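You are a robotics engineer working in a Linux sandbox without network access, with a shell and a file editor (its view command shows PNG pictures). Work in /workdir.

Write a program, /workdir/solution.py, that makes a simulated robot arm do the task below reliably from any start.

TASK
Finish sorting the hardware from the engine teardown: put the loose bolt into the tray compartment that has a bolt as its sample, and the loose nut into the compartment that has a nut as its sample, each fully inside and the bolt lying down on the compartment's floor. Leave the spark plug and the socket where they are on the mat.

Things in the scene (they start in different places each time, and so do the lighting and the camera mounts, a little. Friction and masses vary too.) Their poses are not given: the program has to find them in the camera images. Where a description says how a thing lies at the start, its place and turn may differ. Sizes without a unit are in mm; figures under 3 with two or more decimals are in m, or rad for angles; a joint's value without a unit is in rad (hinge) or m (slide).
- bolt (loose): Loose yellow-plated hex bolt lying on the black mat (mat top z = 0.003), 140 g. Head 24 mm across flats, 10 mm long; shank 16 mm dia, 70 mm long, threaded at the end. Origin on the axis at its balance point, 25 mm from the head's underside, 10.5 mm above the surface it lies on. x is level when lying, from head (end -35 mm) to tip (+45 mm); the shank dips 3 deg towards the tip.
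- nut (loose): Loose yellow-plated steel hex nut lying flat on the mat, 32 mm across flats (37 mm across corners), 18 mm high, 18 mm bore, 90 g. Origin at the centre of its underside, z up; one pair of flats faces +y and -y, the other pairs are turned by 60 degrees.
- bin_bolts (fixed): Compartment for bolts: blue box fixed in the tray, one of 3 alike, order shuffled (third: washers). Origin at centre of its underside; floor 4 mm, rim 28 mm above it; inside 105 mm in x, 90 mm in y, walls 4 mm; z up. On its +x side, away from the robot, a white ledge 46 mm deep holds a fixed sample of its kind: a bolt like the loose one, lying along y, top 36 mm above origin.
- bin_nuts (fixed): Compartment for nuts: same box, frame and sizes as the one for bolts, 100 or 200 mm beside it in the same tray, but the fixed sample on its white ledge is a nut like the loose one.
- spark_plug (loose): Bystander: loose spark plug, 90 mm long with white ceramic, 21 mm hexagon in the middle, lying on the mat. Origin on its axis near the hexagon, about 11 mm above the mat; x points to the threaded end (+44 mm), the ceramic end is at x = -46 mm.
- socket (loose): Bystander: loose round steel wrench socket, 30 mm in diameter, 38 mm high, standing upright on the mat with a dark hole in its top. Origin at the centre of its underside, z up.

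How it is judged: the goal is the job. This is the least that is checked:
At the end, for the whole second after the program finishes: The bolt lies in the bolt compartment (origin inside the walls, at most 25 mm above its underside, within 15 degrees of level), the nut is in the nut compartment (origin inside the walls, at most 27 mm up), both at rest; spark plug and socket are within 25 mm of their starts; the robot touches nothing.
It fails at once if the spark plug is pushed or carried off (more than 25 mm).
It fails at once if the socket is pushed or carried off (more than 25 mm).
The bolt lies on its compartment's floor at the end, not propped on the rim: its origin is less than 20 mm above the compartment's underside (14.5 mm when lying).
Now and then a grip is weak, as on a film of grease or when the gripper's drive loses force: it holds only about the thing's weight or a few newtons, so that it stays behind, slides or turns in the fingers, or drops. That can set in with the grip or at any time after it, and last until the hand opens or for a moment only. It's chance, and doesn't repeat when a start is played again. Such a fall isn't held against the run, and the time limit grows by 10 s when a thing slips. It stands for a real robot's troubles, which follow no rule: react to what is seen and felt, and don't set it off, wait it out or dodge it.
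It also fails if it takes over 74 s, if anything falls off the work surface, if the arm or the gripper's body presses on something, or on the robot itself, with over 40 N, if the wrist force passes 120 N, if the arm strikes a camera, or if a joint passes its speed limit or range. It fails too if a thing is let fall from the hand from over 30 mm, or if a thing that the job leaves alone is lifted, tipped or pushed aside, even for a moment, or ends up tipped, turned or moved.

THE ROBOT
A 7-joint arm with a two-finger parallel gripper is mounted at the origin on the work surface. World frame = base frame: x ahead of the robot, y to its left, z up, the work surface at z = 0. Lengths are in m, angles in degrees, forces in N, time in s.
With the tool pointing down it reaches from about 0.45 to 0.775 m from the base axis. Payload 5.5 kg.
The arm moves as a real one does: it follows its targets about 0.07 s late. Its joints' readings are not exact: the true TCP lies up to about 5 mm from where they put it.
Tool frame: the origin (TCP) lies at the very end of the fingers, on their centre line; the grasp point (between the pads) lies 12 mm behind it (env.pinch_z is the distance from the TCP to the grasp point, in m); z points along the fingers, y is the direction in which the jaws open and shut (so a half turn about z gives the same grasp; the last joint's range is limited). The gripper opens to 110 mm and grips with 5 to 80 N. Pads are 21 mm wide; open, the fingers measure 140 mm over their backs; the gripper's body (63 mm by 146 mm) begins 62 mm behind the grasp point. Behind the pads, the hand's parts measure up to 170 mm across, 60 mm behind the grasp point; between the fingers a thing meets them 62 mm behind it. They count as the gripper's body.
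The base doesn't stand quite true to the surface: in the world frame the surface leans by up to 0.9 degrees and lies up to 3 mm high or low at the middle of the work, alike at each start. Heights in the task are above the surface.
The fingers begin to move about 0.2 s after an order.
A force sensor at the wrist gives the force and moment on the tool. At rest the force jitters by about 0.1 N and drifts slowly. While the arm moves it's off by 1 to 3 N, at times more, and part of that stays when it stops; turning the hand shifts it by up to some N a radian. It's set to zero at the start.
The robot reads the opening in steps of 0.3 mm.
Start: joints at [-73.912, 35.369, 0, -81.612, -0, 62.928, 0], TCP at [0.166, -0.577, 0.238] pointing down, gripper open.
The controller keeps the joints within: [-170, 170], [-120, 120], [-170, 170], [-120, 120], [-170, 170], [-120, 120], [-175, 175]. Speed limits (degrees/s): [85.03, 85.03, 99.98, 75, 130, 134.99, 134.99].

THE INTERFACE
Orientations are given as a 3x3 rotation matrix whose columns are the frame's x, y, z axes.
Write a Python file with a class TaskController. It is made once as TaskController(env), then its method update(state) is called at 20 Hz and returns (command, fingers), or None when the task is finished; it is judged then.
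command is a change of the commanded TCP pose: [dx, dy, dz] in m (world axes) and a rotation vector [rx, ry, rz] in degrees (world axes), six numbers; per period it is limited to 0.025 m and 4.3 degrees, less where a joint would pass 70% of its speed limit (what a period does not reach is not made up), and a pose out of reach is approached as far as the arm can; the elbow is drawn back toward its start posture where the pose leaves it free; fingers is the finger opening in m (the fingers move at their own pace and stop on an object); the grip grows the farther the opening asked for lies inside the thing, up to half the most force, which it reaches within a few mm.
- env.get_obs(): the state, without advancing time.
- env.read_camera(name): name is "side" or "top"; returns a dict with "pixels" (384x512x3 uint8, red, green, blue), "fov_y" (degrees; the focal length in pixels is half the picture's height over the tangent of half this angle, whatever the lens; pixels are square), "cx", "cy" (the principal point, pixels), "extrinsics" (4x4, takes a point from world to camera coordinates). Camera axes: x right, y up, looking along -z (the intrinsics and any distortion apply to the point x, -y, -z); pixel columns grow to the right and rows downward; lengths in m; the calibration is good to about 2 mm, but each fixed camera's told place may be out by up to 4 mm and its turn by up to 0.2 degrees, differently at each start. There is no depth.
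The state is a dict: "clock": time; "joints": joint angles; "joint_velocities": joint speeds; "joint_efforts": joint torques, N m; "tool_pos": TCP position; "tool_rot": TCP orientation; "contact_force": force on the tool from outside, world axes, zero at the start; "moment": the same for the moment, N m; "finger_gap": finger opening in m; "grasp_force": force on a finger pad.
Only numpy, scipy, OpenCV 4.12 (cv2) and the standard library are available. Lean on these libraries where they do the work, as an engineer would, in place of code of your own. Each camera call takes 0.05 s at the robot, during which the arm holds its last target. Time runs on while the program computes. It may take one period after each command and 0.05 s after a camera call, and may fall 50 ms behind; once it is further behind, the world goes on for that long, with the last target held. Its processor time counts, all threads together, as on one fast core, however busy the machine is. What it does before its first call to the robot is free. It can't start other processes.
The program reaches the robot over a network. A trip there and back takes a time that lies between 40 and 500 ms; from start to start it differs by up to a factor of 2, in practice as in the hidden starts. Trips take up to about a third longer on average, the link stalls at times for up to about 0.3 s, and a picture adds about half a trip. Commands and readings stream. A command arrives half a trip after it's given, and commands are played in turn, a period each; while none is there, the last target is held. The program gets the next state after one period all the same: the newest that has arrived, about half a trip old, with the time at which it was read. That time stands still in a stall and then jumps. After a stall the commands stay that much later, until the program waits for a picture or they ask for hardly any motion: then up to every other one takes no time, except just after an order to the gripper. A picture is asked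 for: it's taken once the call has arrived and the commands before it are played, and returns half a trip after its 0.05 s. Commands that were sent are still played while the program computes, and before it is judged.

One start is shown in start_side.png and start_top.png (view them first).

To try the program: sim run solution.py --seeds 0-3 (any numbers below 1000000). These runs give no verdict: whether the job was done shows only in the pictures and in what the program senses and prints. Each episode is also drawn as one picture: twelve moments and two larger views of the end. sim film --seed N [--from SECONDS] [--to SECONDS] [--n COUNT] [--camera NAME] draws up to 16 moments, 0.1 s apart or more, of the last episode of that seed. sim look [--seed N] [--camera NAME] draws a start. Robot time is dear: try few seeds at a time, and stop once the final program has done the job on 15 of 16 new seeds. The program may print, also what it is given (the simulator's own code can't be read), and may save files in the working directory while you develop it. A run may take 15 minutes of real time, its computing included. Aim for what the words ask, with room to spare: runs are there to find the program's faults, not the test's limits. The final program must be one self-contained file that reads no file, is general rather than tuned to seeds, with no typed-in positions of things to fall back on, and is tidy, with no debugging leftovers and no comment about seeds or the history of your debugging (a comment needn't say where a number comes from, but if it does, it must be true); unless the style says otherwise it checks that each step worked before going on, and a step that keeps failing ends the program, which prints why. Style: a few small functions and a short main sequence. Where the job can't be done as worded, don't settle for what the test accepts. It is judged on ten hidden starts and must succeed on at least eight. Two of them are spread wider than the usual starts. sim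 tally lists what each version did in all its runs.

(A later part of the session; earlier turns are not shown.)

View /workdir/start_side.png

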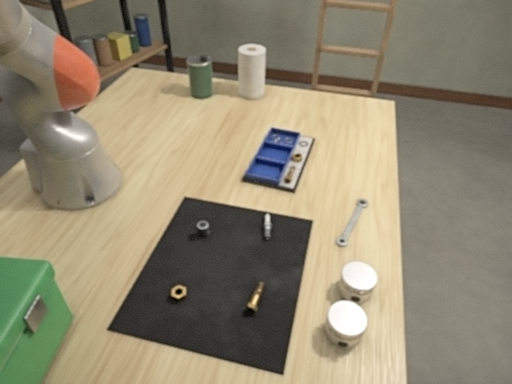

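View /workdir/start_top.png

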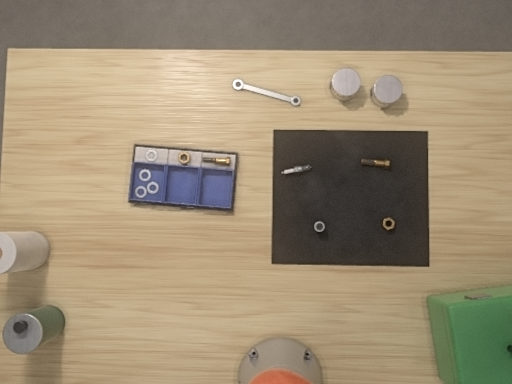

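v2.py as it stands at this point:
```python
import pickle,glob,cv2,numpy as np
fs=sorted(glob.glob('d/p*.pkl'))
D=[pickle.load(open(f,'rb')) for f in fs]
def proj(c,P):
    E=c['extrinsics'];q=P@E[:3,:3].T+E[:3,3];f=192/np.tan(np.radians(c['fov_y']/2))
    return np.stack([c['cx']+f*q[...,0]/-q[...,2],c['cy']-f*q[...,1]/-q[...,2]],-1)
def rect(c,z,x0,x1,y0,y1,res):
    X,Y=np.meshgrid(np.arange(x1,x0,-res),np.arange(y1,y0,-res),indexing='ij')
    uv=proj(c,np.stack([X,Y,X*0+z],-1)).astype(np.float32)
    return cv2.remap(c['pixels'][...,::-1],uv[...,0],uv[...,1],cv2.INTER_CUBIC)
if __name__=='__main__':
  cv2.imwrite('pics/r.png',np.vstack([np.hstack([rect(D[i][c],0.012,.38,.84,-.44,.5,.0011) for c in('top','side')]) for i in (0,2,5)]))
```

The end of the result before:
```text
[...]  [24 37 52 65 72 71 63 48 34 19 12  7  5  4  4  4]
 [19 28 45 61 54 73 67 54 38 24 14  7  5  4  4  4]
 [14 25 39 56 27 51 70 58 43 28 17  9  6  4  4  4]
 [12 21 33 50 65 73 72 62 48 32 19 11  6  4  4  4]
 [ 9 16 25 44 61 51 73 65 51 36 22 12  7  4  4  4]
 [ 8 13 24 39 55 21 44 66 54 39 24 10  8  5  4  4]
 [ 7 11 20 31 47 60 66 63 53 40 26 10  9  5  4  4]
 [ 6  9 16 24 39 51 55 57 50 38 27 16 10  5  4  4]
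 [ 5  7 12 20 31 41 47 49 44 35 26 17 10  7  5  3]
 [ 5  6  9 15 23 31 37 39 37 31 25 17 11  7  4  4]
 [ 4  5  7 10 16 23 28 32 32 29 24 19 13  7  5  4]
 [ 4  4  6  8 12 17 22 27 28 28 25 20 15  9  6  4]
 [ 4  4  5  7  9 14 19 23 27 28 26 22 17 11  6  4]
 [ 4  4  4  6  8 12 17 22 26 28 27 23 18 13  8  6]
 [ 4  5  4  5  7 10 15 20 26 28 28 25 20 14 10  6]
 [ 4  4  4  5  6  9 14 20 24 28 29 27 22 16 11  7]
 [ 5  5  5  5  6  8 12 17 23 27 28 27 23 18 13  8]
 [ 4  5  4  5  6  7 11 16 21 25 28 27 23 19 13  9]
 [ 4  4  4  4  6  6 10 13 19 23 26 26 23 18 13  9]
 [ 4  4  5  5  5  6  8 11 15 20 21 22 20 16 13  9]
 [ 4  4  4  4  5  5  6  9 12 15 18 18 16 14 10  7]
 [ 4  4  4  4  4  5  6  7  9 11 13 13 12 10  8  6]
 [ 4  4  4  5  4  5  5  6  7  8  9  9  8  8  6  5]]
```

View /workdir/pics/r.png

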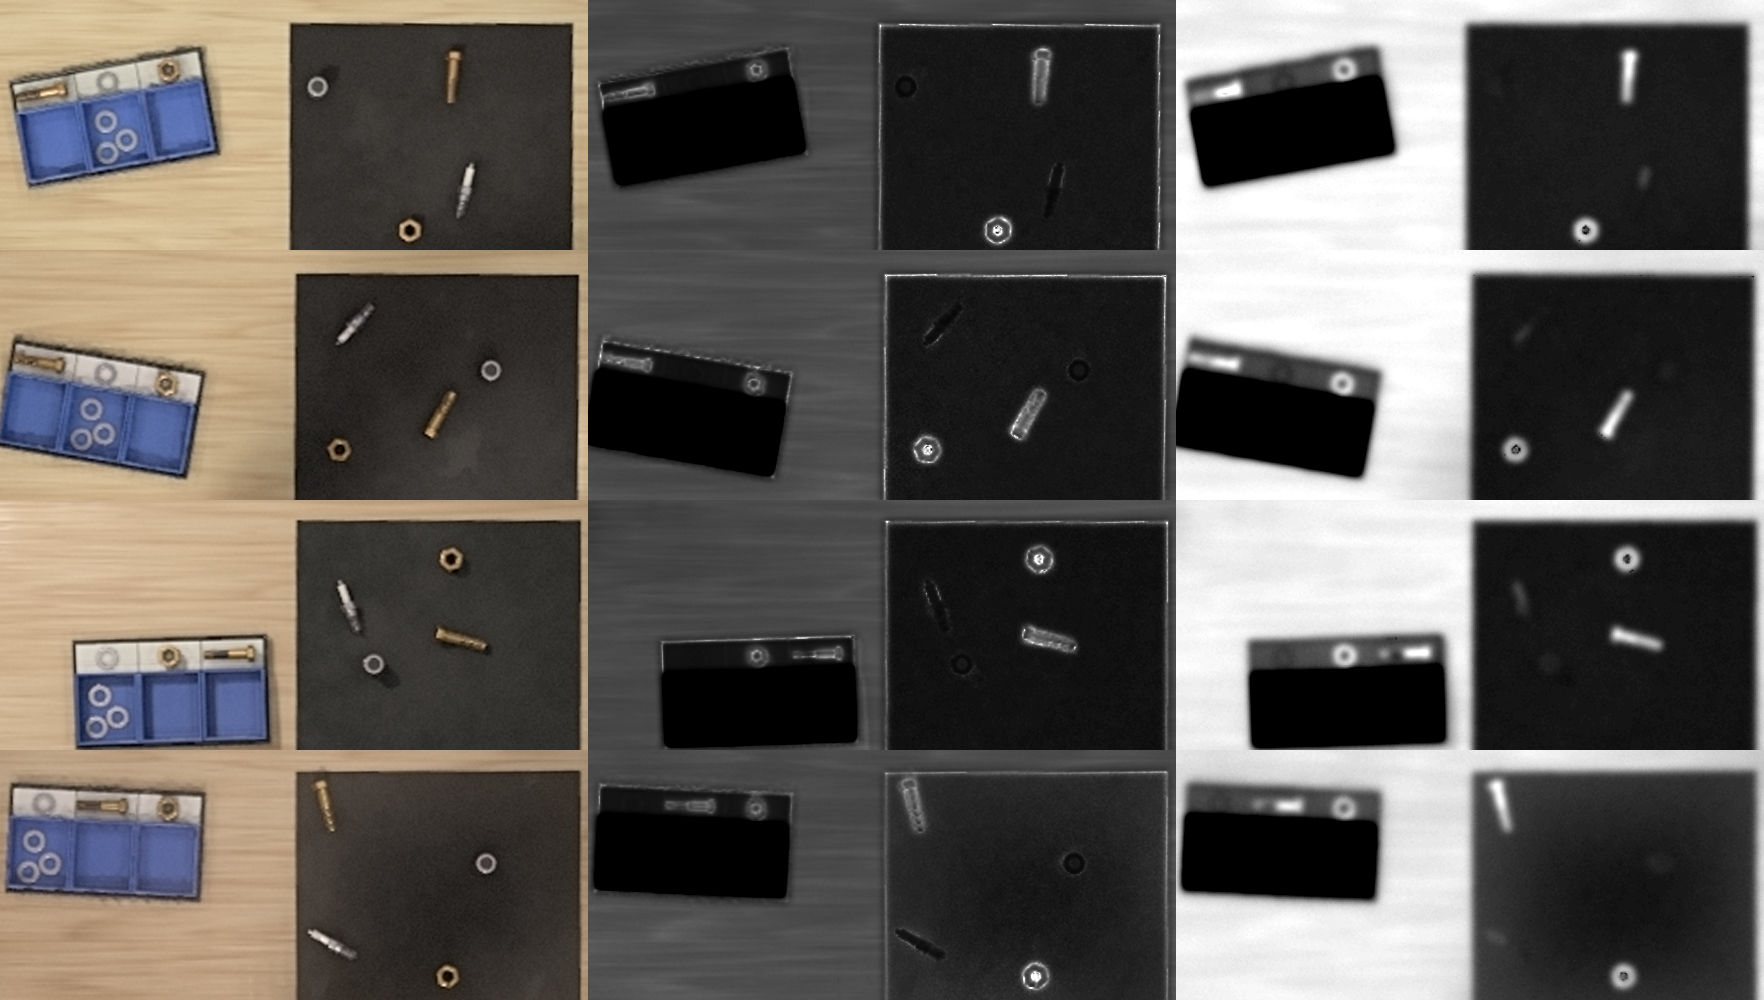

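```bash
cd /workdir; cat > vis.py <<'E'
"""Sort the loose bolt and nut into the tray compartments that show their samples."""
from collections import namedtuple

import cv2
import numpy as np
from scipy import ndimage
from scipy.sparse.csgraph import dijkstra
from scipy.spatial import cKDTree
from scipy.spatial.transform import Rotation

# Lengths are in m, angles in rad, forces in N.
REACH = (0.44, 0.775)
CELL = 0.0015                                # grid of the overhead map
MAP_X, MAP_Y = np.arange(0.25, 0.80, CELL), np.arange(-0.55, 0.65, CELL)
MAP = np.stack(np.meshgrid(MAP_X, MAP_Y, indexing="ij"), axis=-1)
PART_Z, RIM_Z, SOCKET_Z = 0.016, 0.034, 0.041
BIN_PITCH, BIN_HALF, LEDGE_X = 0.100, np.array([0.0525, 0.045]), 0.0795
BOLT_HALF, BOLT_BALANCE = 0.040, 0.005       # the balance point lies towards the head

Pose = namedtuple("Pose", "xy yaw")
Scene = namedtuple("Scene", "parts bystanders")


class Failure(Exception):
    """The job cannot go on; the message says why."""


def unit(yaw):
    return np.array([np.cos(yaw), np.sin(yaw)])


def to_frame(points, pose):
    """World xy points in the frame of a pose."""
    return (points - pose.xy) @ np.array([unit(pose.yaw), unit(pose.yaw + np.pi / 2)]).T


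# ---------------------------------------------------------------- vision

def overhead(shot, height, points=MAP):
    """The picture's colours at xy points of a level plane."""
    world_to_camera = np.asarray(shot["extrinsics"])
    pixels = shot["pixels"]
    focal = len(pixels) / 2 / np.tan(np.radians(shot["fov_y"]) / 2)
    lens = np.array([[focal, 0, -shot["cx"]], [0, -focal, -shot["cy"]], [0, 0, -1]])
    plane = world_to_camera[:3] @ np.array([[1, 0, 0], [0, 1, 0], [0, 0, height], [0, 0, 1]])
    uv = cv2.perspectiveTransform(points.astype(np.float32), lens @ plane)
    return cv2.remap(pixels.astype(np.float32), uv, None, cv2.INTER_LINEAR,
                     borderMode=cv2.BORDER_REPLICATE)


def yellowness(image):
    return image[..., 0] - image[..., 2]


def largest_patch(mask, what, least_area):
    """The convex hull of the mask's largest patch, as a mask."""
    outlines, _ = cv2.findContours(mask.astype(np.uint8), cv2.RETR_EXTERNAL, cv2.CHAIN_APPROX_SIMPLE)
    outline = max(outlines, key=cv2.contourArea, default=None)
    if outline is None or cv2.contourArea(outline) * CELL ** 2 < least_area:
        raise Failure(f"the {what} is not in the picture")
    return cv2.fillConvexPoly(np.zeros(mask.shape, np.uint8), cv2.convexHull(outline), 1) > 0


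def find_bins(shot):
    """Poses of the compartments by the sample on their ledges."""
    blue = largest_patch(yellowness(overhead(shot, RIM_Z)) < -20, "tray", 0.02)
    centre, size, angle = cv2.minAreaRect(MAP[blue].astype(np.float32))
    if abs(max(size) - 0.298) > 0.02 or abs(min(size) - 0.113) > 0.02:
        raise Failure("the blue patch does not have the tray's size")
    yaw = np.radians((angle + 90 * (size[0] > size[1]) + 90) % 180 - 90)
    along, across = unit(yaw), unit(yaw + np.pi / 2)
    bins = [Pose(centre + i * BIN_PITCH * across, yaw) for i in (-1, 0, 1)]
    x, y = np.mgrid[-0.008:0.0081:0.002, -0.038:0.0381:0.002]
    ledges = [overhead(shot, RIM_Z, b.xy + (LEDGE_X + x[..., None]) * along + y[..., None] * across)
              for b in bins]
    # Bolt and nut are yellow, the washer is not; only the bolt darkens the ledge's ends.
    plating = [yellowness(ledge)[abs(y) < 0.02].mean() for ledge in ledges]
    ends = [ledge[abs(y) > 0.024, 2].mean() for ledge in ledges]
    washer, *plated = np.argsort(plating)
    bolt, nut = sorted(plated, key=lambda i: ends[i])
    DBG.append((np.round(size,4),np.round(np.sort(plating)),np.round([ends[bolt],ends[nut]])))
    if plating[plated[0]] < plating[washer] + 8 or ends[bolt] > 0.85 * ends[nut]:
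        raise Failure("the samples on the ledges cannot be told apart")
    return {"bolt": bins[bolt], "nut": bins[nut], "washer": bins[washer]}


def empty_scene(shot):
    """The overhead map with everything on the mat painted out, and the mat's mask."""
    image = overhead(shot, PART_Z)
    red = cv2.GaussianBlur(image[..., 0], (0, 0), 1.5)
    dark = (red < 0.5 * np.median(red)) & (abs(yellowness(image)) < 25)
    mat = largest_patch(ndimage.binary_opening(dark, np.ones((9, 9))), "mat", 0.08)
    mat = ndimage.binary_erosion(mat, iterations=3)
    bare = (mat & ~ndimage.binary_dilation(red > np.median(red[mat]) + 20, iterations=3)).astype(np.float32)
    colour, weight = cv2.blur(image * bare[..., None], (61, 61)), cv2.blur(bare, (61, 61))
    image[mat] = colour[mat] / np.maximum(weight[mat, None], 1e-3)
    return image, mat


def template(name, yaw):
    """A part seen from above: positive on it, negative in a margin around it."""
    span = np.arange(-33, 34) * CELL
    x, y = to_frame(np.stack(np.meshgrid(span, span, indexing="ij"), axis=-1), Pose(0, yaw)).transpose(2, 0, 1)
    if name == "bolt":
        shank = np.maximum(abs(x) - BOLT_HALF, abs(y) - 0.008)
        head = np.maximum(abs(x + 0.035) - 0.005, abs(y) - 0.013)
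        outside = np.minimum(shank, head)
    else:
        flats = np.max([abs(y * np.cos(a) + x * np.sin(a)) for a in np.radians([0, 60, 120])], axis=0)
        outside = np.maximum(flats - 0.016, 0.009 - np.hypot(x, y))
    kernel = np.clip(-outside / CELL, -1, 1) * np.clip((0.007 - outside) / 0.003, 0, 1)
    return (kernel / kernel[kernel > 0].sum()).astype(np.float32)


TEMPLATES = {name: [(yaw, template(name, yaw)) for yaw in np.radians(np.arange(0, turn, 3))]
             for name, turn in (("bolt", 360), ("nut", 60))}


def match(name, evidence):
    """Score and pose of the part's best fit to the evidence map."""
    fits = [(0.0, None)]
    patches, _ = ndimage.label(cv2.blur(evidence, (15, 15)) > 0.2)
    padded = np.pad(evidence, 33)
    for rows, cols in ndimage.find_objects(patches):
        window = padded[rows.start:rows.stop + 66, cols.start:cols.stop + 66]
        for yaw, kernel in TEMPLATES[name]:
            _, score, _, (col, row) = cv2.minMaxLoc(cv2.matchTemplate(window, kernel, cv2.TM_CCORR))
            fits.append((score, Pose(MAP[rows.start + row, cols.start + col], yaw)))
    return max(fits, key=lambda fit: fit[0])


def find_things(shot, background, mat):
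    """The bolt and the nut, wherever they lie, and the points that other things cover."""
    change = overhead(shot, PART_Z) - background
    # A thing is redder than mat and tray, and takes more blue from wood and tray than a shadow does.
    redder = change[..., 0] - 8
    less_blue = 2 * (-change[..., 2] - 0.25 * background[..., 2] - 10)
    evidence = np.clip(np.maximum(redder, less_blue * ~mat) / 35, 0, 1)
    brighter = cv2.GaussianBlur(np.maximum(change[..., 0], 0), (0, 0), 3)
    steel = mat & (yellowness(change) < 0.2 * brighter + 3)
    plated = evidence * ~steel
    DBG.append(plated.copy())
    parts = {}
    for name in ("bolt", "nut"):
        score, parts[name] = match(name, plated)
        DBG.append(round(score,2))
        if score < 0.25:
            raise Failure(f"the {name} is not in the picture")
        taken = cKDTree(outline(name, parts[name]))
        seen = plated > 0
        plated[seen] *= taken.query(MAP[seen])[0] > 0.005
    bystanders = MAP[ndimage.binary_opening(steel & (evidence > 0.3))]
    return Scene(parts, bystanders)


def outline(name, pose):
    """Points that cover a part."""
    x, y = np.mgrid[-0.040:0.0401:0.002, -0.018:0.0181:0.002]
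    inside = np.hypot(x, y) < 0.0185 if name == "nut" else abs(y) < np.where(x < -0.029, 0.013, 0.009)
    return pose.xy + np.outer(x[inside], unit(pose.yaw)) + np.outer(y[inside], unit(pose.yaw + np.pi / 2))
DBG=[]
E
cat > t1.py <<'E'
import pickle,glob,sys,time
from vis import *
import vis
np.set_printoptions(precision=4,suppress=True)
def draw(shot,bins,sc,ev):
    im=overhead(shot,PART_Z)[...,::-1].astype(np.uint8).copy()
    im=cv2.resize(im,None,fx=2,fy=2,interpolation=cv2.INTER_CUBIC)
    px=lambda P:np.round((np.stack([(P[...,1]-MAP_Y[0]),(P[...,0]-MAP_X[0])],-1)/CELL*2+.5)*8).astype(np.int32)
    def poly(p,L,c):
        L=np.array(L);cv2.polylines(im,[px(p.xy+np.outer(L[:,0],unit(p.yaw))+np.outer(L[:,1],unit(p.yaw+np.pi/2)))],True,c,1,cv2.LINE_AA,3)
    for n,c in(('bolt',(0,0,255)),('nut',(0,255,0))):
        poly(bins[n],BIN_HALF*np.array([[1,1],[1,-1],[-1,-1],[-1,1]]),c)
    poly(sc.parts['bolt'],np.array([[-40,13],[-30,13],[-30,8],[40,8],[40,-8],[-30,-8],[-30,-13],[-40,-13]])*1e-3,(0,0,255))
    poly(sc.parts['nut'],[.0185*unit(a) for a in np.arange(6)*np.pi/3],(0,255,0))
    for q in px(sc.bystanders)//8: im[q[1],q[0]]=(255,255,0)
    return im[::-1,::-1][60:600,200:1460]
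if __name__=='__main__':
  out=[]
  for f in sorted(glob.glob('d/p*.pkl')):
    shot=pickle.load(open(f,'rb'))['top'];DBG.clear();t=time.process_time()
    bins=find_bins(shot);bg,mat=empty_scene(shot);t1=time.process_time();sc=find_things(shot,bg,mat)
    print(DBG[0],DBG[2:],round(t1-t,2),round(time.process_time()-t1,2),sc.parts)
    out.append(draw(shot,bins,sc,DBG[1]))
  for k in (0,1):cv2.imwrite(f'pics/r{k}.png',np.vstack(out[4*k:4*k+4]))
E
python3 t1.py
```

View /workdir/pics/r0.png

View /workdir/pics/r1.png

```text
(array([0.3014, 0.1188]), array([13., 46., 58.], dtype=float32), array([ 99., 192.], dtype=float32)) [0.9, 0.73] 0.05 0.18 {'bolt': Pose(xy=array([ 0.475, -0.133]), yaw=np.float64(3.8746309394274117)), 'nut': Pose(xy=array([ 0.5365, -0.169 ]), yaw=np.float64(0.2617993877991494))}
(array([0.1212, 0.3027]), array([14., 41., 54.], dtype=float32), array([ 89., 180.], dtype=float32)) [0.85, 0.74] 0.05 0.16 {'bolt': Pose(xy=array([ 0.637 , -0.2215]), yaw=np.float64(3.036872898470133)), 'nut': Pose(xy=array([ 0.3925, -0.154 ]), yaw=np.float64(0.0))}
(array([0.3018, 0.1181]), array([13., 43., 49.], dtype=float32), array([ 83., 183.], dtype=float32)) [0.89, 0.77] 0.04 0.17 {'bolt': Pose(xy=array([ 0.4975, -0.2035]), yaw=np.float64(5.759586531581287)), 'nut': Pose(xy=array([ 0.4405, -0.043 ]), yaw=np.float64(0.3665191429188092))}
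(array([0.2996, 0.1161]), array([13., 42., 52.], dtype=float32), array([ 83., 158.], dtype=float32)) [0.9, 0.66] 0.04 0.16 {'bolt': Pose(xy=array([ 0.5725, -0.244 ]), yaw=np.float64(1.2566370614359172)), 'nut': Pose(xy=array([ 0.595 , -0.3565]), yaw=np.float64(0.5235987755982988))}
(array([0.1161, 0.3003]), array([15., 44., 44.], dtype=float32), array([ 99., 186.], dtype=float32)) [0.82, 0.76] 0.04 0.16 {'bolt': Pose(xy=array([ 0.538, -0.235]), yaw=np.float64(4.4505895925855405)), 'nut': Pose(xy=array([ 0.6655, -0.22  ]), yaw=np.float64(0.7853981633974483))}
(array([0.3015, 0.1176]), array([ 9., 42., 47.], dtype=float32), array([ 83., 174.], dtype=float32)) [0.83, 0.78] 0.04 0.16 {'bolt': Pose(xy=array([ 0.5935, -0.121 ]), yaw=np.float64(3.4033920413889427)), 'nut': Pose(xy=array([ 0.574 , -0.2725]), yaw=np.float64(0.6283185307179586))}
(array([0.2985, 0.1162]), array([15., 37., 43.], dtype=float32), array([ 89., 175.], dtype=float32)) [0.81, 0.79] 0.04 0.17 {'bolt': Pose(xy=array([ 0.67  , -0.0205]), yaw=np.float64(3.4033920413889427)), 'nut': Pose(xy=array([ 0.3985, -0.2155]), yaw=np.float64(0.2617993877991494))}
(array([0.3014, 0.1191]), array([10., 41., 50.], dtype=float32), array([105., 185.], dtype=float32)) [0.84, 0.68] 0.05 0.16 {'bolt': Pose(xy=array([ 0.5005, -0.103 ]), yaw=np.float64(4.1887902047863905)), 'nut': Pose(xy=array([ 0.571 , -0.2245]), yaw=np.float64(0.8901179185171081))}
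```

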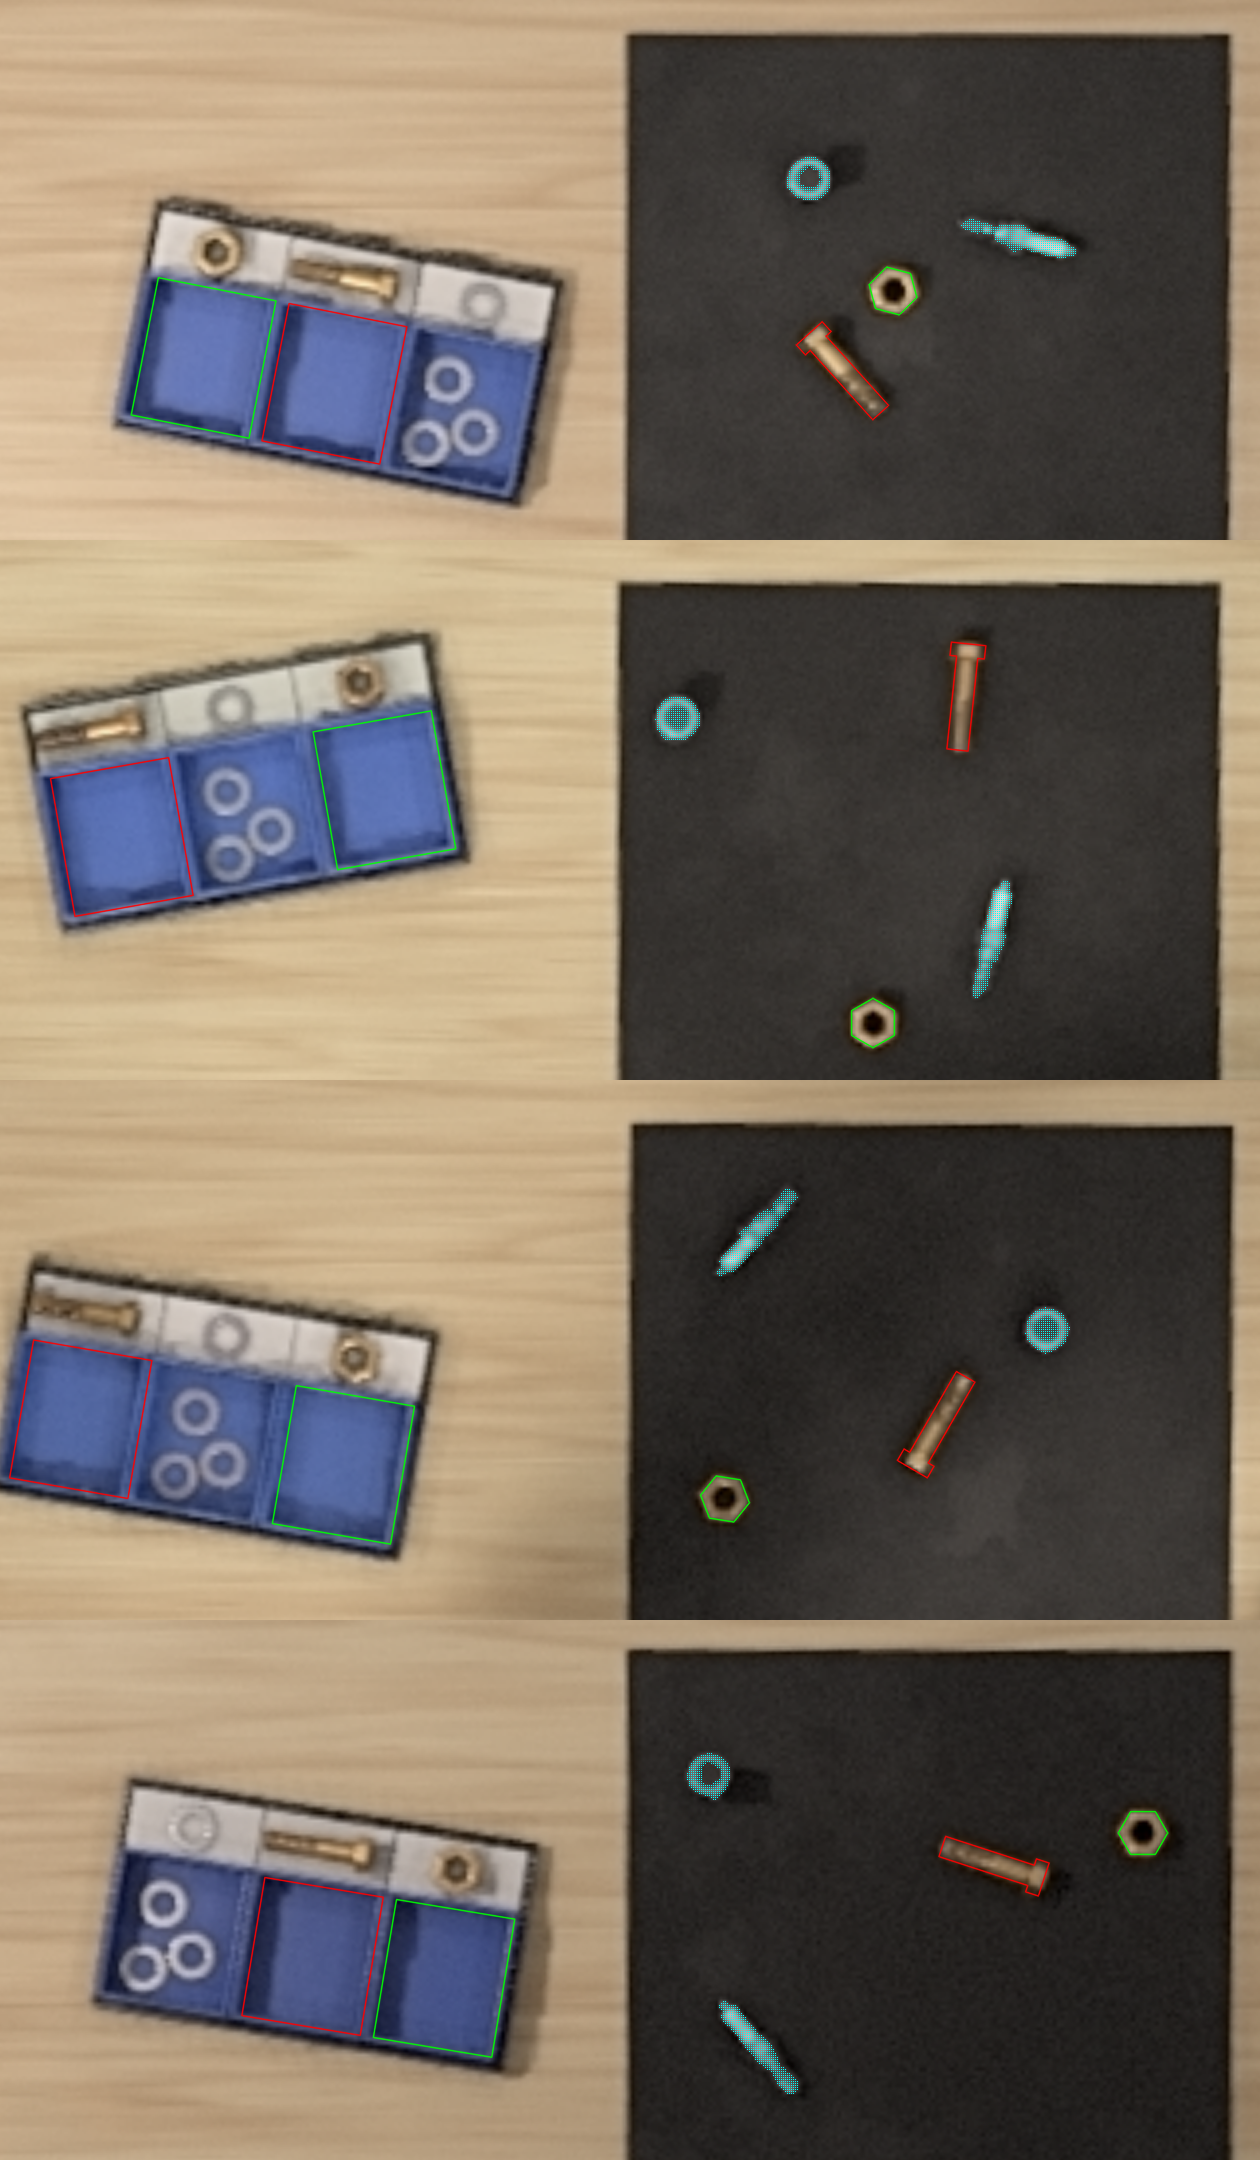

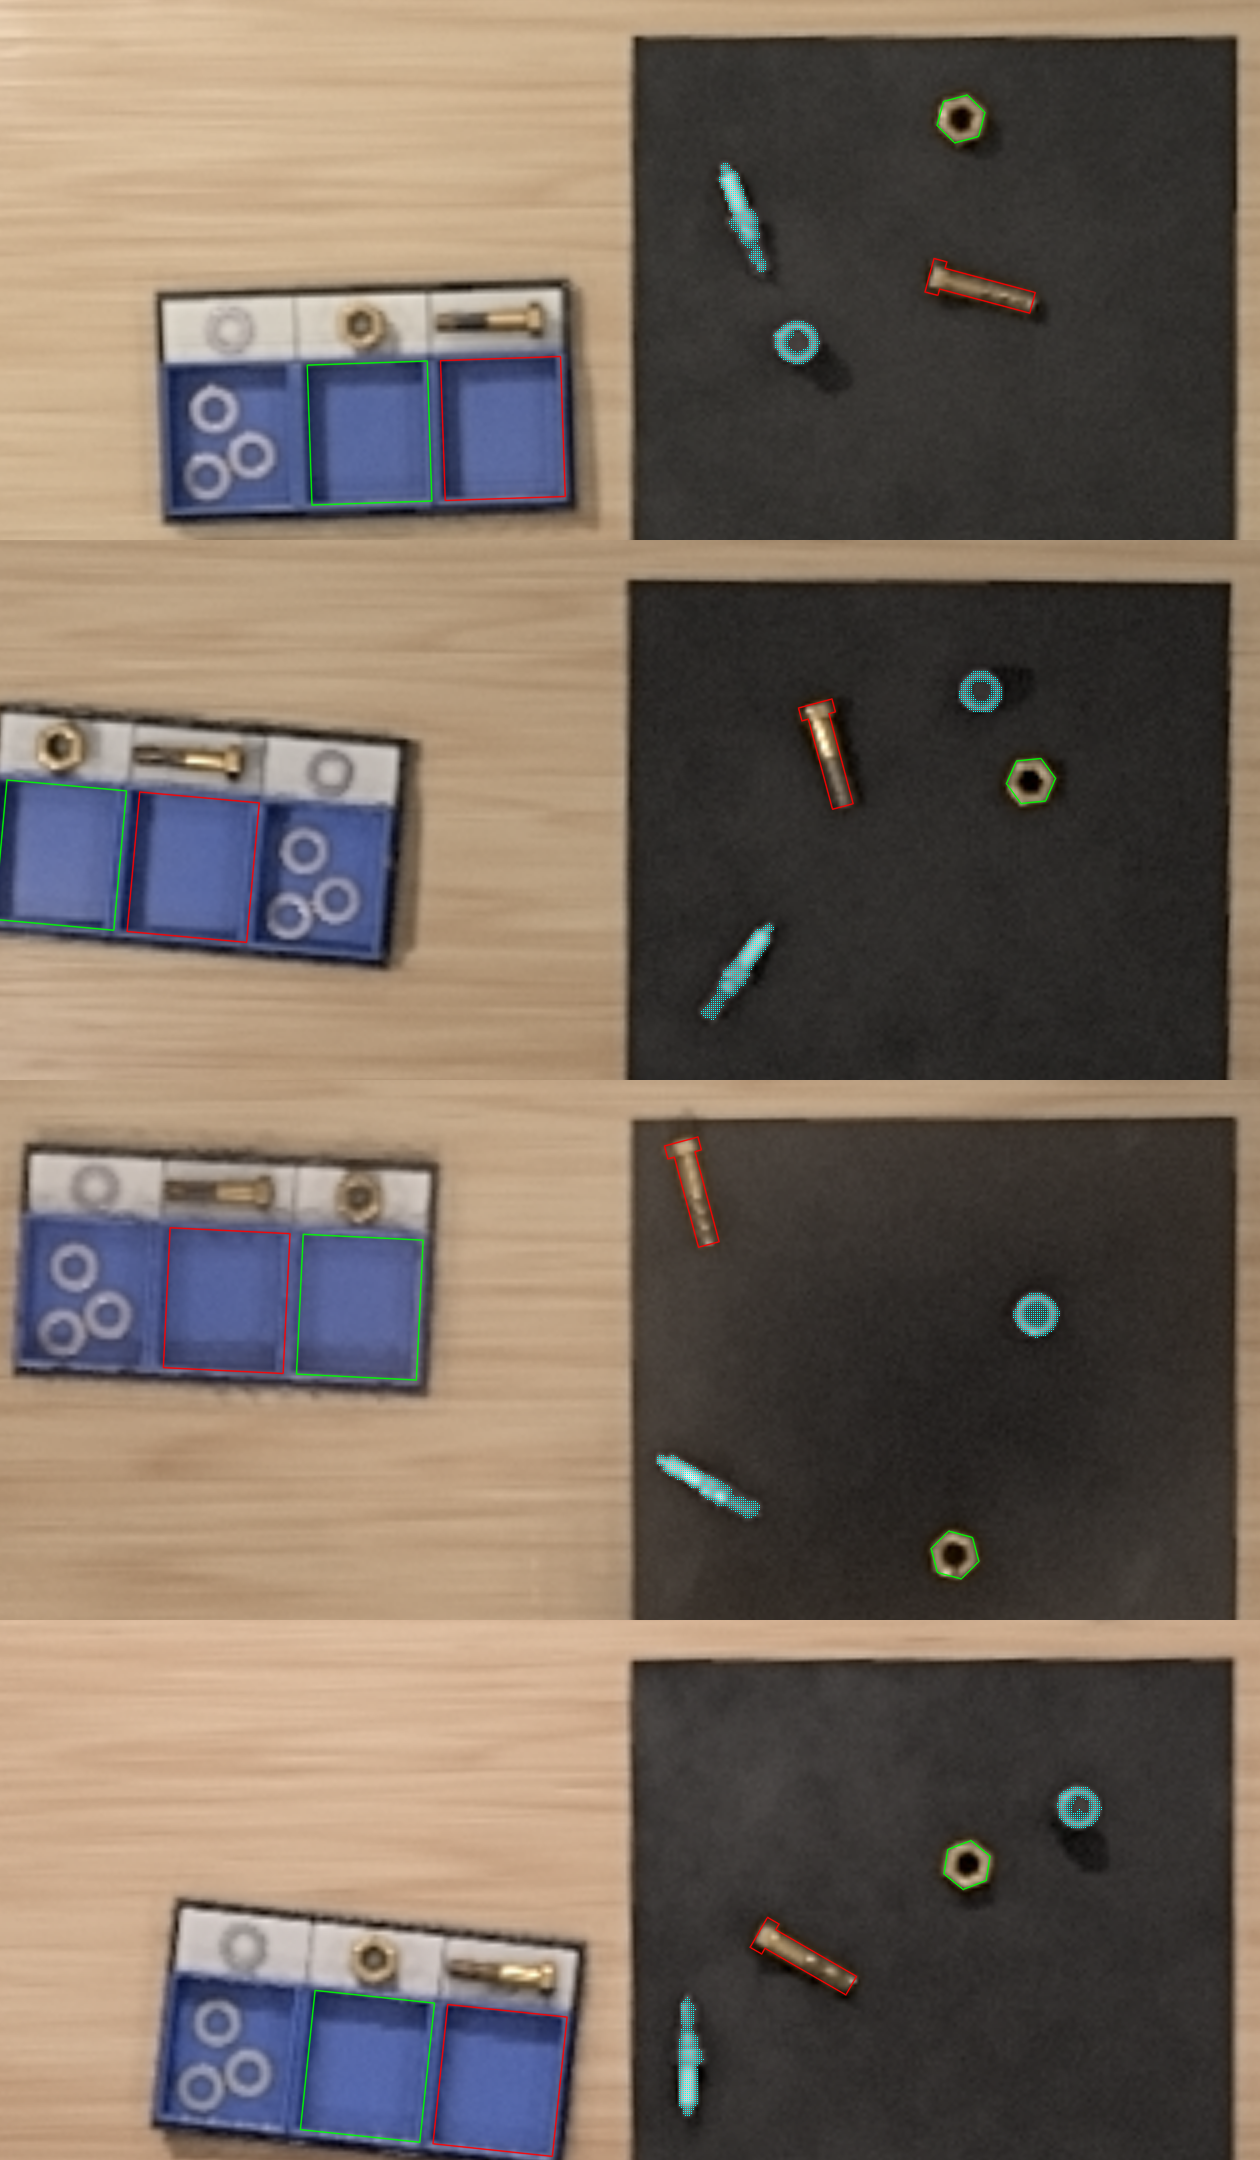

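```bash
cd /workdir; python3 - <<'E'
s=open('vis.py').read()
s=''.join(l for l in s.splitlines(True) if 'DBG' not in l)
s=s.replace('REACH = (0.44, 0.775)\n','')
s=s.replace('''
Pose = namedtuple''','''WIDTH = {"bolt": 0.016, "nut": 0.032}        # between the pads
FINGER_THICKNESS, FINGER_HALF_WIDTH = 0.015, 0.012
MAT_Z, FLOOR_Z, CARRY_Z = 0.003, 0.008, 0.070
PERIOD = 0.05
SHOULDER_Z, LINK, HAND = 0.36, 0.41, 0.284   # the arm, roughly; HAND is from wrist to TCP
WRIST_RADII = (0.435, 0.76)                  # the elbow is neither folded up nor stretched
TRIES = 4

Pose = namedtuple''')
s=s.replace('Scene = named','Grasp = namedtuple("Grasp", "room xy yaw opening")\nScene = named')
s+='''

# ---------------------------------------------------------------- planning

def is_sorted(name, part, compartment):
    """Whether the part is seen wholly between its compartment's walls."""
    if name == "nut":
        return np.all(abs(to_frame(part.xy, compartment)) < BIN_HALF - 0.005)
    ends = part.xy + np.outer([-BOLT_HALF, BOLT_HALF], unit(part.yaw))
    return np.all(abs(to_frame(ends, compartment)) < BIN_HALF)


def obstacles(name, scene):
    """Points covered by the loose things other than the named part."""
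    others = [outline(other, pose) for other, pose in scene.parts.items() if other != name]
    return np.vstack([scene.bystanders] + others)


def walls(bins):
    x, y = np.mgrid[-0.056:0.1021:0.002, -0.048:0.0481:0.002]
    solid = (abs(x) > BIN_HALF[0]) | (abs(y) > BIN_HALF[1])
    return np.vstack([b.xy + np.outer(x[solid], unit(b.yaw)) + np.outer(y[solid], unit(b.yaw + np.pi / 2))
                      for b in bins.values()])


def plan_grasp(name, scene, bins):
    """The grasp that leaves the most room on both sides of each finger; its yaw is the jaws' direction."""
    part = scene.parts[name]
    if name == "bolt":
        options = [(part.xy + (shift - BOLT_BALANCE) * unit(part.yaw), part.yaw + np.pi / 2, 0.3 * abs(shift))
                   for shift in (0, -0.004, 0.005, 0.010, 0.020, 0.030)]
    else:
        options = [(part.xy, part.yaw + np.radians(turn), 0.004 * (turn % 60 == 0)) for turn in range(0, 180, 30)]
    points = np.vstack([obstacles(name, scene), walls(bins)])
    grasps = []
    for xy, yaw, penalty in options:
        along, across = abs(to_frame(points, Pose(xy, yaw))).T
        for play in np.arange(0.004, 0.0161, 0.002):
            inner = WIDTH[name] / 2
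            beyond = np.maximum(along - inner - play - FINGER_THICKNESS, inner - along)
            clear = np.hypot(np.maximum(beyond, 0), np.maximum(across - FINGER_HALF_WIDTH, 0)).min()
            room = min(clear, play)
            merit = room + 0.02 * min(clear, 0.03) - penalty - (clear == 0)
            grasps.append((merit, Grasp(room, xy, yaw, 2 * (inner + play))))
    return max(grasps, key=lambda grasp: grasp[0])[1]


def plan_route(name, start, goal, scene, bins):
    """A path that keeps the carried part away from the loose things and the other compartments."""
    grid = MAP[::10, ::10]
    nodes = grid.reshape(-1, 2)
    nodes = np.vstack([start, goal, nodes[abs(np.linalg.norm(nodes, axis=1) - 0.59) < 0.21]])
    cost = 1 + 30 * np.clip(1 - cKDTree(obstacles(name, scene)).query(nodes)[0] / 0.08, 0, 1) ** 2
    for kind, compartment in bins.items():
        x, y = to_frame(nodes, compartment).T
        near = (x > (BIN_HALF[0] if kind == name else -0.085)) & (x < 0.14) & (abs(y) < 0.075)
        cost += 5 * near
    tree = cKDTree(nodes)
    edges = tree.sparse_distance_matrix(tree, 0.05, output_type="coo_matrix")
    edges.data *= cost[edges.row] + cost[edges.col]
    _, towards_goal = dijkstra(edges.tocsr(), indices=1, return_predecessors=True)
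    route = [0]
    while route[-1] != 1:
        if towards_goal[route[-1]] < 0:
            raise Failure(f"the {name} or its compartment is out of reach")
        route.append(towards_goal[route[-1]])
    return nodes[route]


# ---------------------------------------------------------------- motion

def hand_rotation(pose):
    """The hand's orientation at (x, y, z, yaw): straight down, or leaning at the edges of the reach."""
    radius = np.hypot(*pose[:2])
    lean = np.arcsin((np.clip(radius, *WRIST_RADII) - radius) / HAND)
    down = Rotation.from_euler("yz", [np.pi, pose[3] - np.pi / 2])
    return Rotation.from_rotvec(lean * np.array([-pose[1], pose[0], 0]) / radius) * down


def timed(path, speed):
    """Poses one period apart along a path, with soft corners and within the joints' speeds."""
    path = np.vstack([np.linspace(a, b, 20) for a, b in zip(path, path[1:])])
    bearing = np.arctan2(path[:, 1], path[:, 0])
    wrist = np.hypot(np.clip(np.hypot(path[:, 0], path[:, 1]), *WRIST_RADII), path[:, 2] + HAND - SHOULDER_Z)
    elbow = 2 * np.arccos(wrist / (2 * LINK))
    angles = np.column_stack([bearing, elbow, path[:, 3], path[:, 3] - bearing])
    turning = abs(np.diff(angles, axis=0)) / np.radians([48, 40, 70, 75])
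    moving = np.linalg.norm(np.diff(path[:, :3], axis=0), axis=1) / speed
    clock = np.r_[0, np.cumsum(np.maximum(moving, turning.max(axis=1)))]
    ticks = np.arange(-3 * PERIOD, clock[-1] + 4 * PERIOD, PERIOD)
    poses = np.column_stack([np.interp(ticks, clock, column) for column in path.T])
    return ndimage.uniform_filter1d(poses, 7, axis=0, mode="nearest")


class Arm:
    """Motions as generators that yield one command per period. A pose is (x, y, z, yaw)."""

    def __init__(self, state):
        self.state = state
        self.fingers = state["finger_gap"]
        self.pose = np.r_[state["tool_pos"], np.arctan2(state["tool_rot"][1, 1], state["tool_rot"][0, 1])]
        self.home = self.pose.copy()
        self.rotation = Rotation.from_matrix(state["tool_rot"])

    def step(self, pose):
        rotation = hand_rotation(pose)
        command = np.r_[pose[:3] - self.pose[:3], (rotation * self.rotation.inv()).as_rotvec(degrees=True)]
        self.pose, self.rotation = np.array(pose), rotation
        yield command, self.fingers

    def wait(self, seconds, until=lambda: False):
        end = self.state["clock"] + seconds
        while self.state["clock"] < end and not until():
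            yield np.zeros(6), self.fingers

    def arrived(self):
        turn = (self.rotation * Rotation.from_matrix(self.state["tool_rot"]).inv()).magnitude()
        return np.linalg.norm(self.state["tool_pos"] - self.pose[:3]) < 0.0015 and turn < 0.02

    def move(self, *waypoints, speed=0.3, abort=lambda: False):
        """Follow the waypoints and make up for what the controller did not reach."""
        for _ in range(3):
            for pose in timed([self.pose, *waypoints], speed):
                if abort():
                    return
                yield from self.step(pose)
            yield from self.wait(1.0, self.arrived)
            if self.arrived():
                return
            self.pose[:3] = self.state["tool_pos"]
            self.rotation = Rotation.from_matrix(self.state["tool_rot"])
            waypoints, speed = waypoints[-1:], 0.05
        raise Failure(f"the arm does not reach {np.round(waypoints[-1][:3], 3)}")

    def at_height(self, z):
        return np.r_[self.pose[:2], z, self.pose[3]]

    def swing(self, goal):
        """Go up, around the base at the start's height, and down to the goal."""
        ends = [(np.hypot(*p[:2]), np.arctan2(p[1], p[0]), p[3]) for p in (self.pose, goal)]
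        arc = [np.r_[radius * unit(bearing), self.home[2], yaw] for radius, bearing, yaw in np.linspace(*ends, 12)]
        yield from self.move(*arc, goal, speed=0.45)

    def feel_down(self, lowest, push=6.0):
        """Lower the hand until it meets something. Returns whether it did."""
        rest = self.state["contact_force"][2]
        while self.state["contact_force"][2] - rest < push:
            if self.pose[2] <= lowest and self.arrived():
                return False
            # Staying close to the last reading bounds the force when the link stalls.
            z = max(self.pose[2] - 0.015 * PERIOD, self.state["tool_pos"][2] - 0.003, lowest)
            yield from self.step(self.at_height(min(z, self.pose[2])))
        return True

    def set_fingers(self, opening):
        """Order an opening and wait until the fingers have moved and stopped."""
        before, self.fingers = self.state["finger_gap"], opening
        yield from self.wait(1.5, lambda: abs(self.state["finger_gap"] - before) > 0.002)
        while abs(self.state["finger_gap"] - before) > 0.0005:
            before = self.state["finger_gap"]
            yield from self.wait(0.15)

    def holding(self):
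        return self.state["finger_gap"] > 0.010


# ---------------------------------------------------------------- the job

def pick(arm, name, grasp):
    """Grip the part and lift it. Returns whether it came along."""
    arm.fingers = grasp.opening
    yield from arm.swing(np.r_[grasp.xy, 0.04, grasp.yaw])
    yield from arm.feel_down(-0.015)
    yield from arm.move(arm.at_height(arm.state["tool_pos"][2] + 0.002))
    yield from arm.set_fingers(0.0)
    yield from arm.move(arm.at_height(CARRY_Z), speed=0.12)
    return arm.holding()


def place(arm, name, route, yaw):
    yaws = np.linspace(arm.pose[3], yaw, len(route))
    yield from arm.move(*[np.r_[xy, CARRY_Z, turn] for xy, turn in zip(route, yaws)], speed=0.25,
                        abort=lambda: not arm.holding())
    if not arm.holding():
        return
    yield from arm.move(arm.at_height(0.05))
    yield from arm.feel_down(-0.01)
    yield from arm.move(arm.at_height(arm.state["tool_pos"][2] + 0.001))
    yield from arm.set_fingers(arm.state["finger_gap"] + 0.012)


def transfer(arm, name, grasp, scene, bins):
    compartment, part = bins[name], scene.parts[name]
    turn = (grasp.yaw - compartment.yaw) % np.pi
    final = np.pi / 2 if name == "bolt" else np.pi * round(turn / np.pi)
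    offset = to_frame(grasp.xy, Pose(part.xy, turn - final))
    route = plan_route(name, grasp.xy, compartment.xy + offset, scene, bins)
    if (yield from pick(arm, name, grasp._replace(yaw=compartment.yaw + turn))):
        yield from place(arm, name, route, compartment.yaw + final)
    yield from arm.swing(arm.home)


def job(env, arm):
    shot = env.read_camera("top")
    bins = find_bins(shot)
    background, mat = empty_scene(shot)
    while True:
        scene = find_things(shot, background, mat)
        grasps = {name: plan_grasp(name, scene, bins) for name, part in scene.parts.items()
                  if not is_sorted(name, part, bins[name])}
        if not grasps:
            return
        name = max(grasps, key=lambda name: grasps[name].room)
        yield from transfer(arm, name, grasps[name], scene, bins)
        shot = env.read_camera("top")


class TaskController:
    def __init__(self, env):
        self.arm = Arm(env.get_obs())
        self.steps = job(env, self.arm)

    def update(self, state):
        self.arm.state = state
        try:
            return next(self.steps, None)
        except Failure as failure:
            print(f"Stopped: {failure}.")
            return None
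'''
open('solution.py','w').write(s)
E
cat > hooks.py <<'E'

# ---- development logging
import pickle, time as _t, os as _os
_LOG={'s':[],'shots':[],'ev':[]}; _ID=str(int(_t.time()*1000)%10**9); _C={}
def _ev(*a):
    t=_C['c'].arm.state['clock']; _LOG['ev'].append((t,)+a)
    with np.printoptions(precision=4,suppress=True,linewidth=200,legacy='1.25'): print('%.1f'%t,*a)
def _wrap(n,show):
    f=globals()[n]
    def g(*a,**k):
        r=f(*a,**k); _ev(n,*show(a,r)); return r
    globals()[n]=g
_wrap('find_bins',lambda a,r:[(k,v.xy,round(np.degrees(v.yaw),1)) for k,v in r.items() if k!='washer'])
_wrap('match',lambda a,r:[a[0],round(r[0],2)]+([r[1].xy,round(np.degrees(r[1].yaw))] if r[1] else []))
_wrap('plan_grasp',lambda a,r:[a[0],'room %.3f open %.3f'%(r.room,r.opening)])
_fd=Arm.feel_down
def _fd2(self,*a,**k):
    r=yield from _fd(self,*a,**k); _ev('touch',r,self.state['tool_pos'],self.state['contact_force'],self.state['moment']); return r
Arm.feel_down=_fd2
_sf=Arm.set_fingers
def _sf2(self,o):
    yield from _sf(self,o); _ev('fingers %.3f gap %.4f F %.1f'%(o,self.state['finger_gap'],self.state['grasp_force']))
    if SIDE: _C['env'].read_camera('side')
Arm.set_fingers=_sf2
class _Env:
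    def __init__(s,e): s.e=e
    def get_obs(s): return s.e.get_obs()
    def read_camera(s,n):
        r=s.e.read_camera(n); _LOG['shots'].append((n,_C['c'].arm.state['clock'],r)); return r
_TC=TaskController
class TaskController(_TC):
    def __init__(s,env):
        _C['c']=s; _C['env']=_Env(env); print('log',_ID); super().__init__(_C['env'])
    def update(s,st):
        r=None
        try:
            r=super().update(st)
            _LOG['s'].append((dict(st),s.arm.pose.copy(),s.arm.fingers))
            return r
        finally:
            if r is None or (st['clock']>72 and len(_LOG['s'])%40==0): pickle.dump(_LOG,open(f'/workdir/d/run{_ID}.pkl','wb'))
E
(cat solution.py; echo SIDE=True; cat hooks.py) > dev.py
cat > t2.py <<'E'
import pickle,glob,time
from solution import *
out=[]
for f in sorted(glob.glob('d/p*.pkl')):
    shot=pickle.load(open(f,'rb'))['top']
    bins=find_bins(shot);bg,mat=empty_scene(shot);sc=find_things(shot,bg,mat)
    im=overhead(shot,PART_Z)[...,::-1].astype(np.uint8).copy()
    px=lambda P:np.round((np.stack([(P[...,1]-MAP_Y[0]),(P[...,0]-MAP_X[0])],-1)/CELL)).astype(np.int32)
    for n in sc.parts:
        t=time.process_time();g=plan_grasp(n,sc,bins);r=plan_route(n,g.xy,bins[n].xy,sc,bins)
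        p=timed([np.r_[q,.07,0] for q in r],.25)
        print(n,round(g.room,4),round(g.opening,3),len(p)*.05,round(time.process_time()-t,3))
        cv2.polylines(im,[px(p[:,:2])],False,(0,0,255));cv2.polylines(im,[px(g.xy+np.outer([-1,1],unit(g.yaw))*(g.opening/2+.015))],False,(0,255,0))
    out.append(im[::-1,::-1])
cv2.imwrite('pics/r.png',np.vstack([np.hstack(out[i:i+2]) for i in (0,2,4,6)]))
print(hand_rotation(np.array([.1663,-.5765,.2,np.radians(16.1)])).as_matrix(), hand_rotation(np.array([.4,0,.2,0])).as_matrix())
E
python3 t2.py
```

View /workdir/pics/r.png

```text
bolt 0.013 0.044 2.35 0.012
nut 0.016 0.064 3.9000000000000004 0.012
bolt 0.016 0.048 3.45 0.013
nut 0.016 0.064 2.0 0.012
bolt 0.016 0.048 3.6 0.013
nut 0.016 0.064 1.55 0.012
bolt 0.016 0.048 3.1 0.012
nut 0.016 0.064 3.0 0.012
bolt 0.016 0.048 2.15 0.013
nut 0.016 0.064 2.9000000000000004 0.013
bolt 0.016 0.048 2.85 0.013
nut 0.016 0.064 5.5 0.013
bolt 0.016 0.048 2.45 0.013
nut 0.016 0.064 2.4000000000000004 0.012
bolt 0.016 0.048 1.6500000000000001 0.013
nut 0.016 0.064 2.7 0.012
[[-2.77314653e-01  9.60779154e-01  3.39612503e-17]
 [ 9.60779154e-01  2.77314653e-01 -1.17661512e-16]
 [-1.22464680e-16  0.00000000e+00 -1.00000000e+00]] [[-1.73255507e-16  9.92376965e-01 -1.23239437e-01]
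 [ 1.00000000e+00  1.59811400e-16 -1.17961196e-16]
 [-1.04083409e-16 -1.23239437e-01 -9.92376965e-01]]
```

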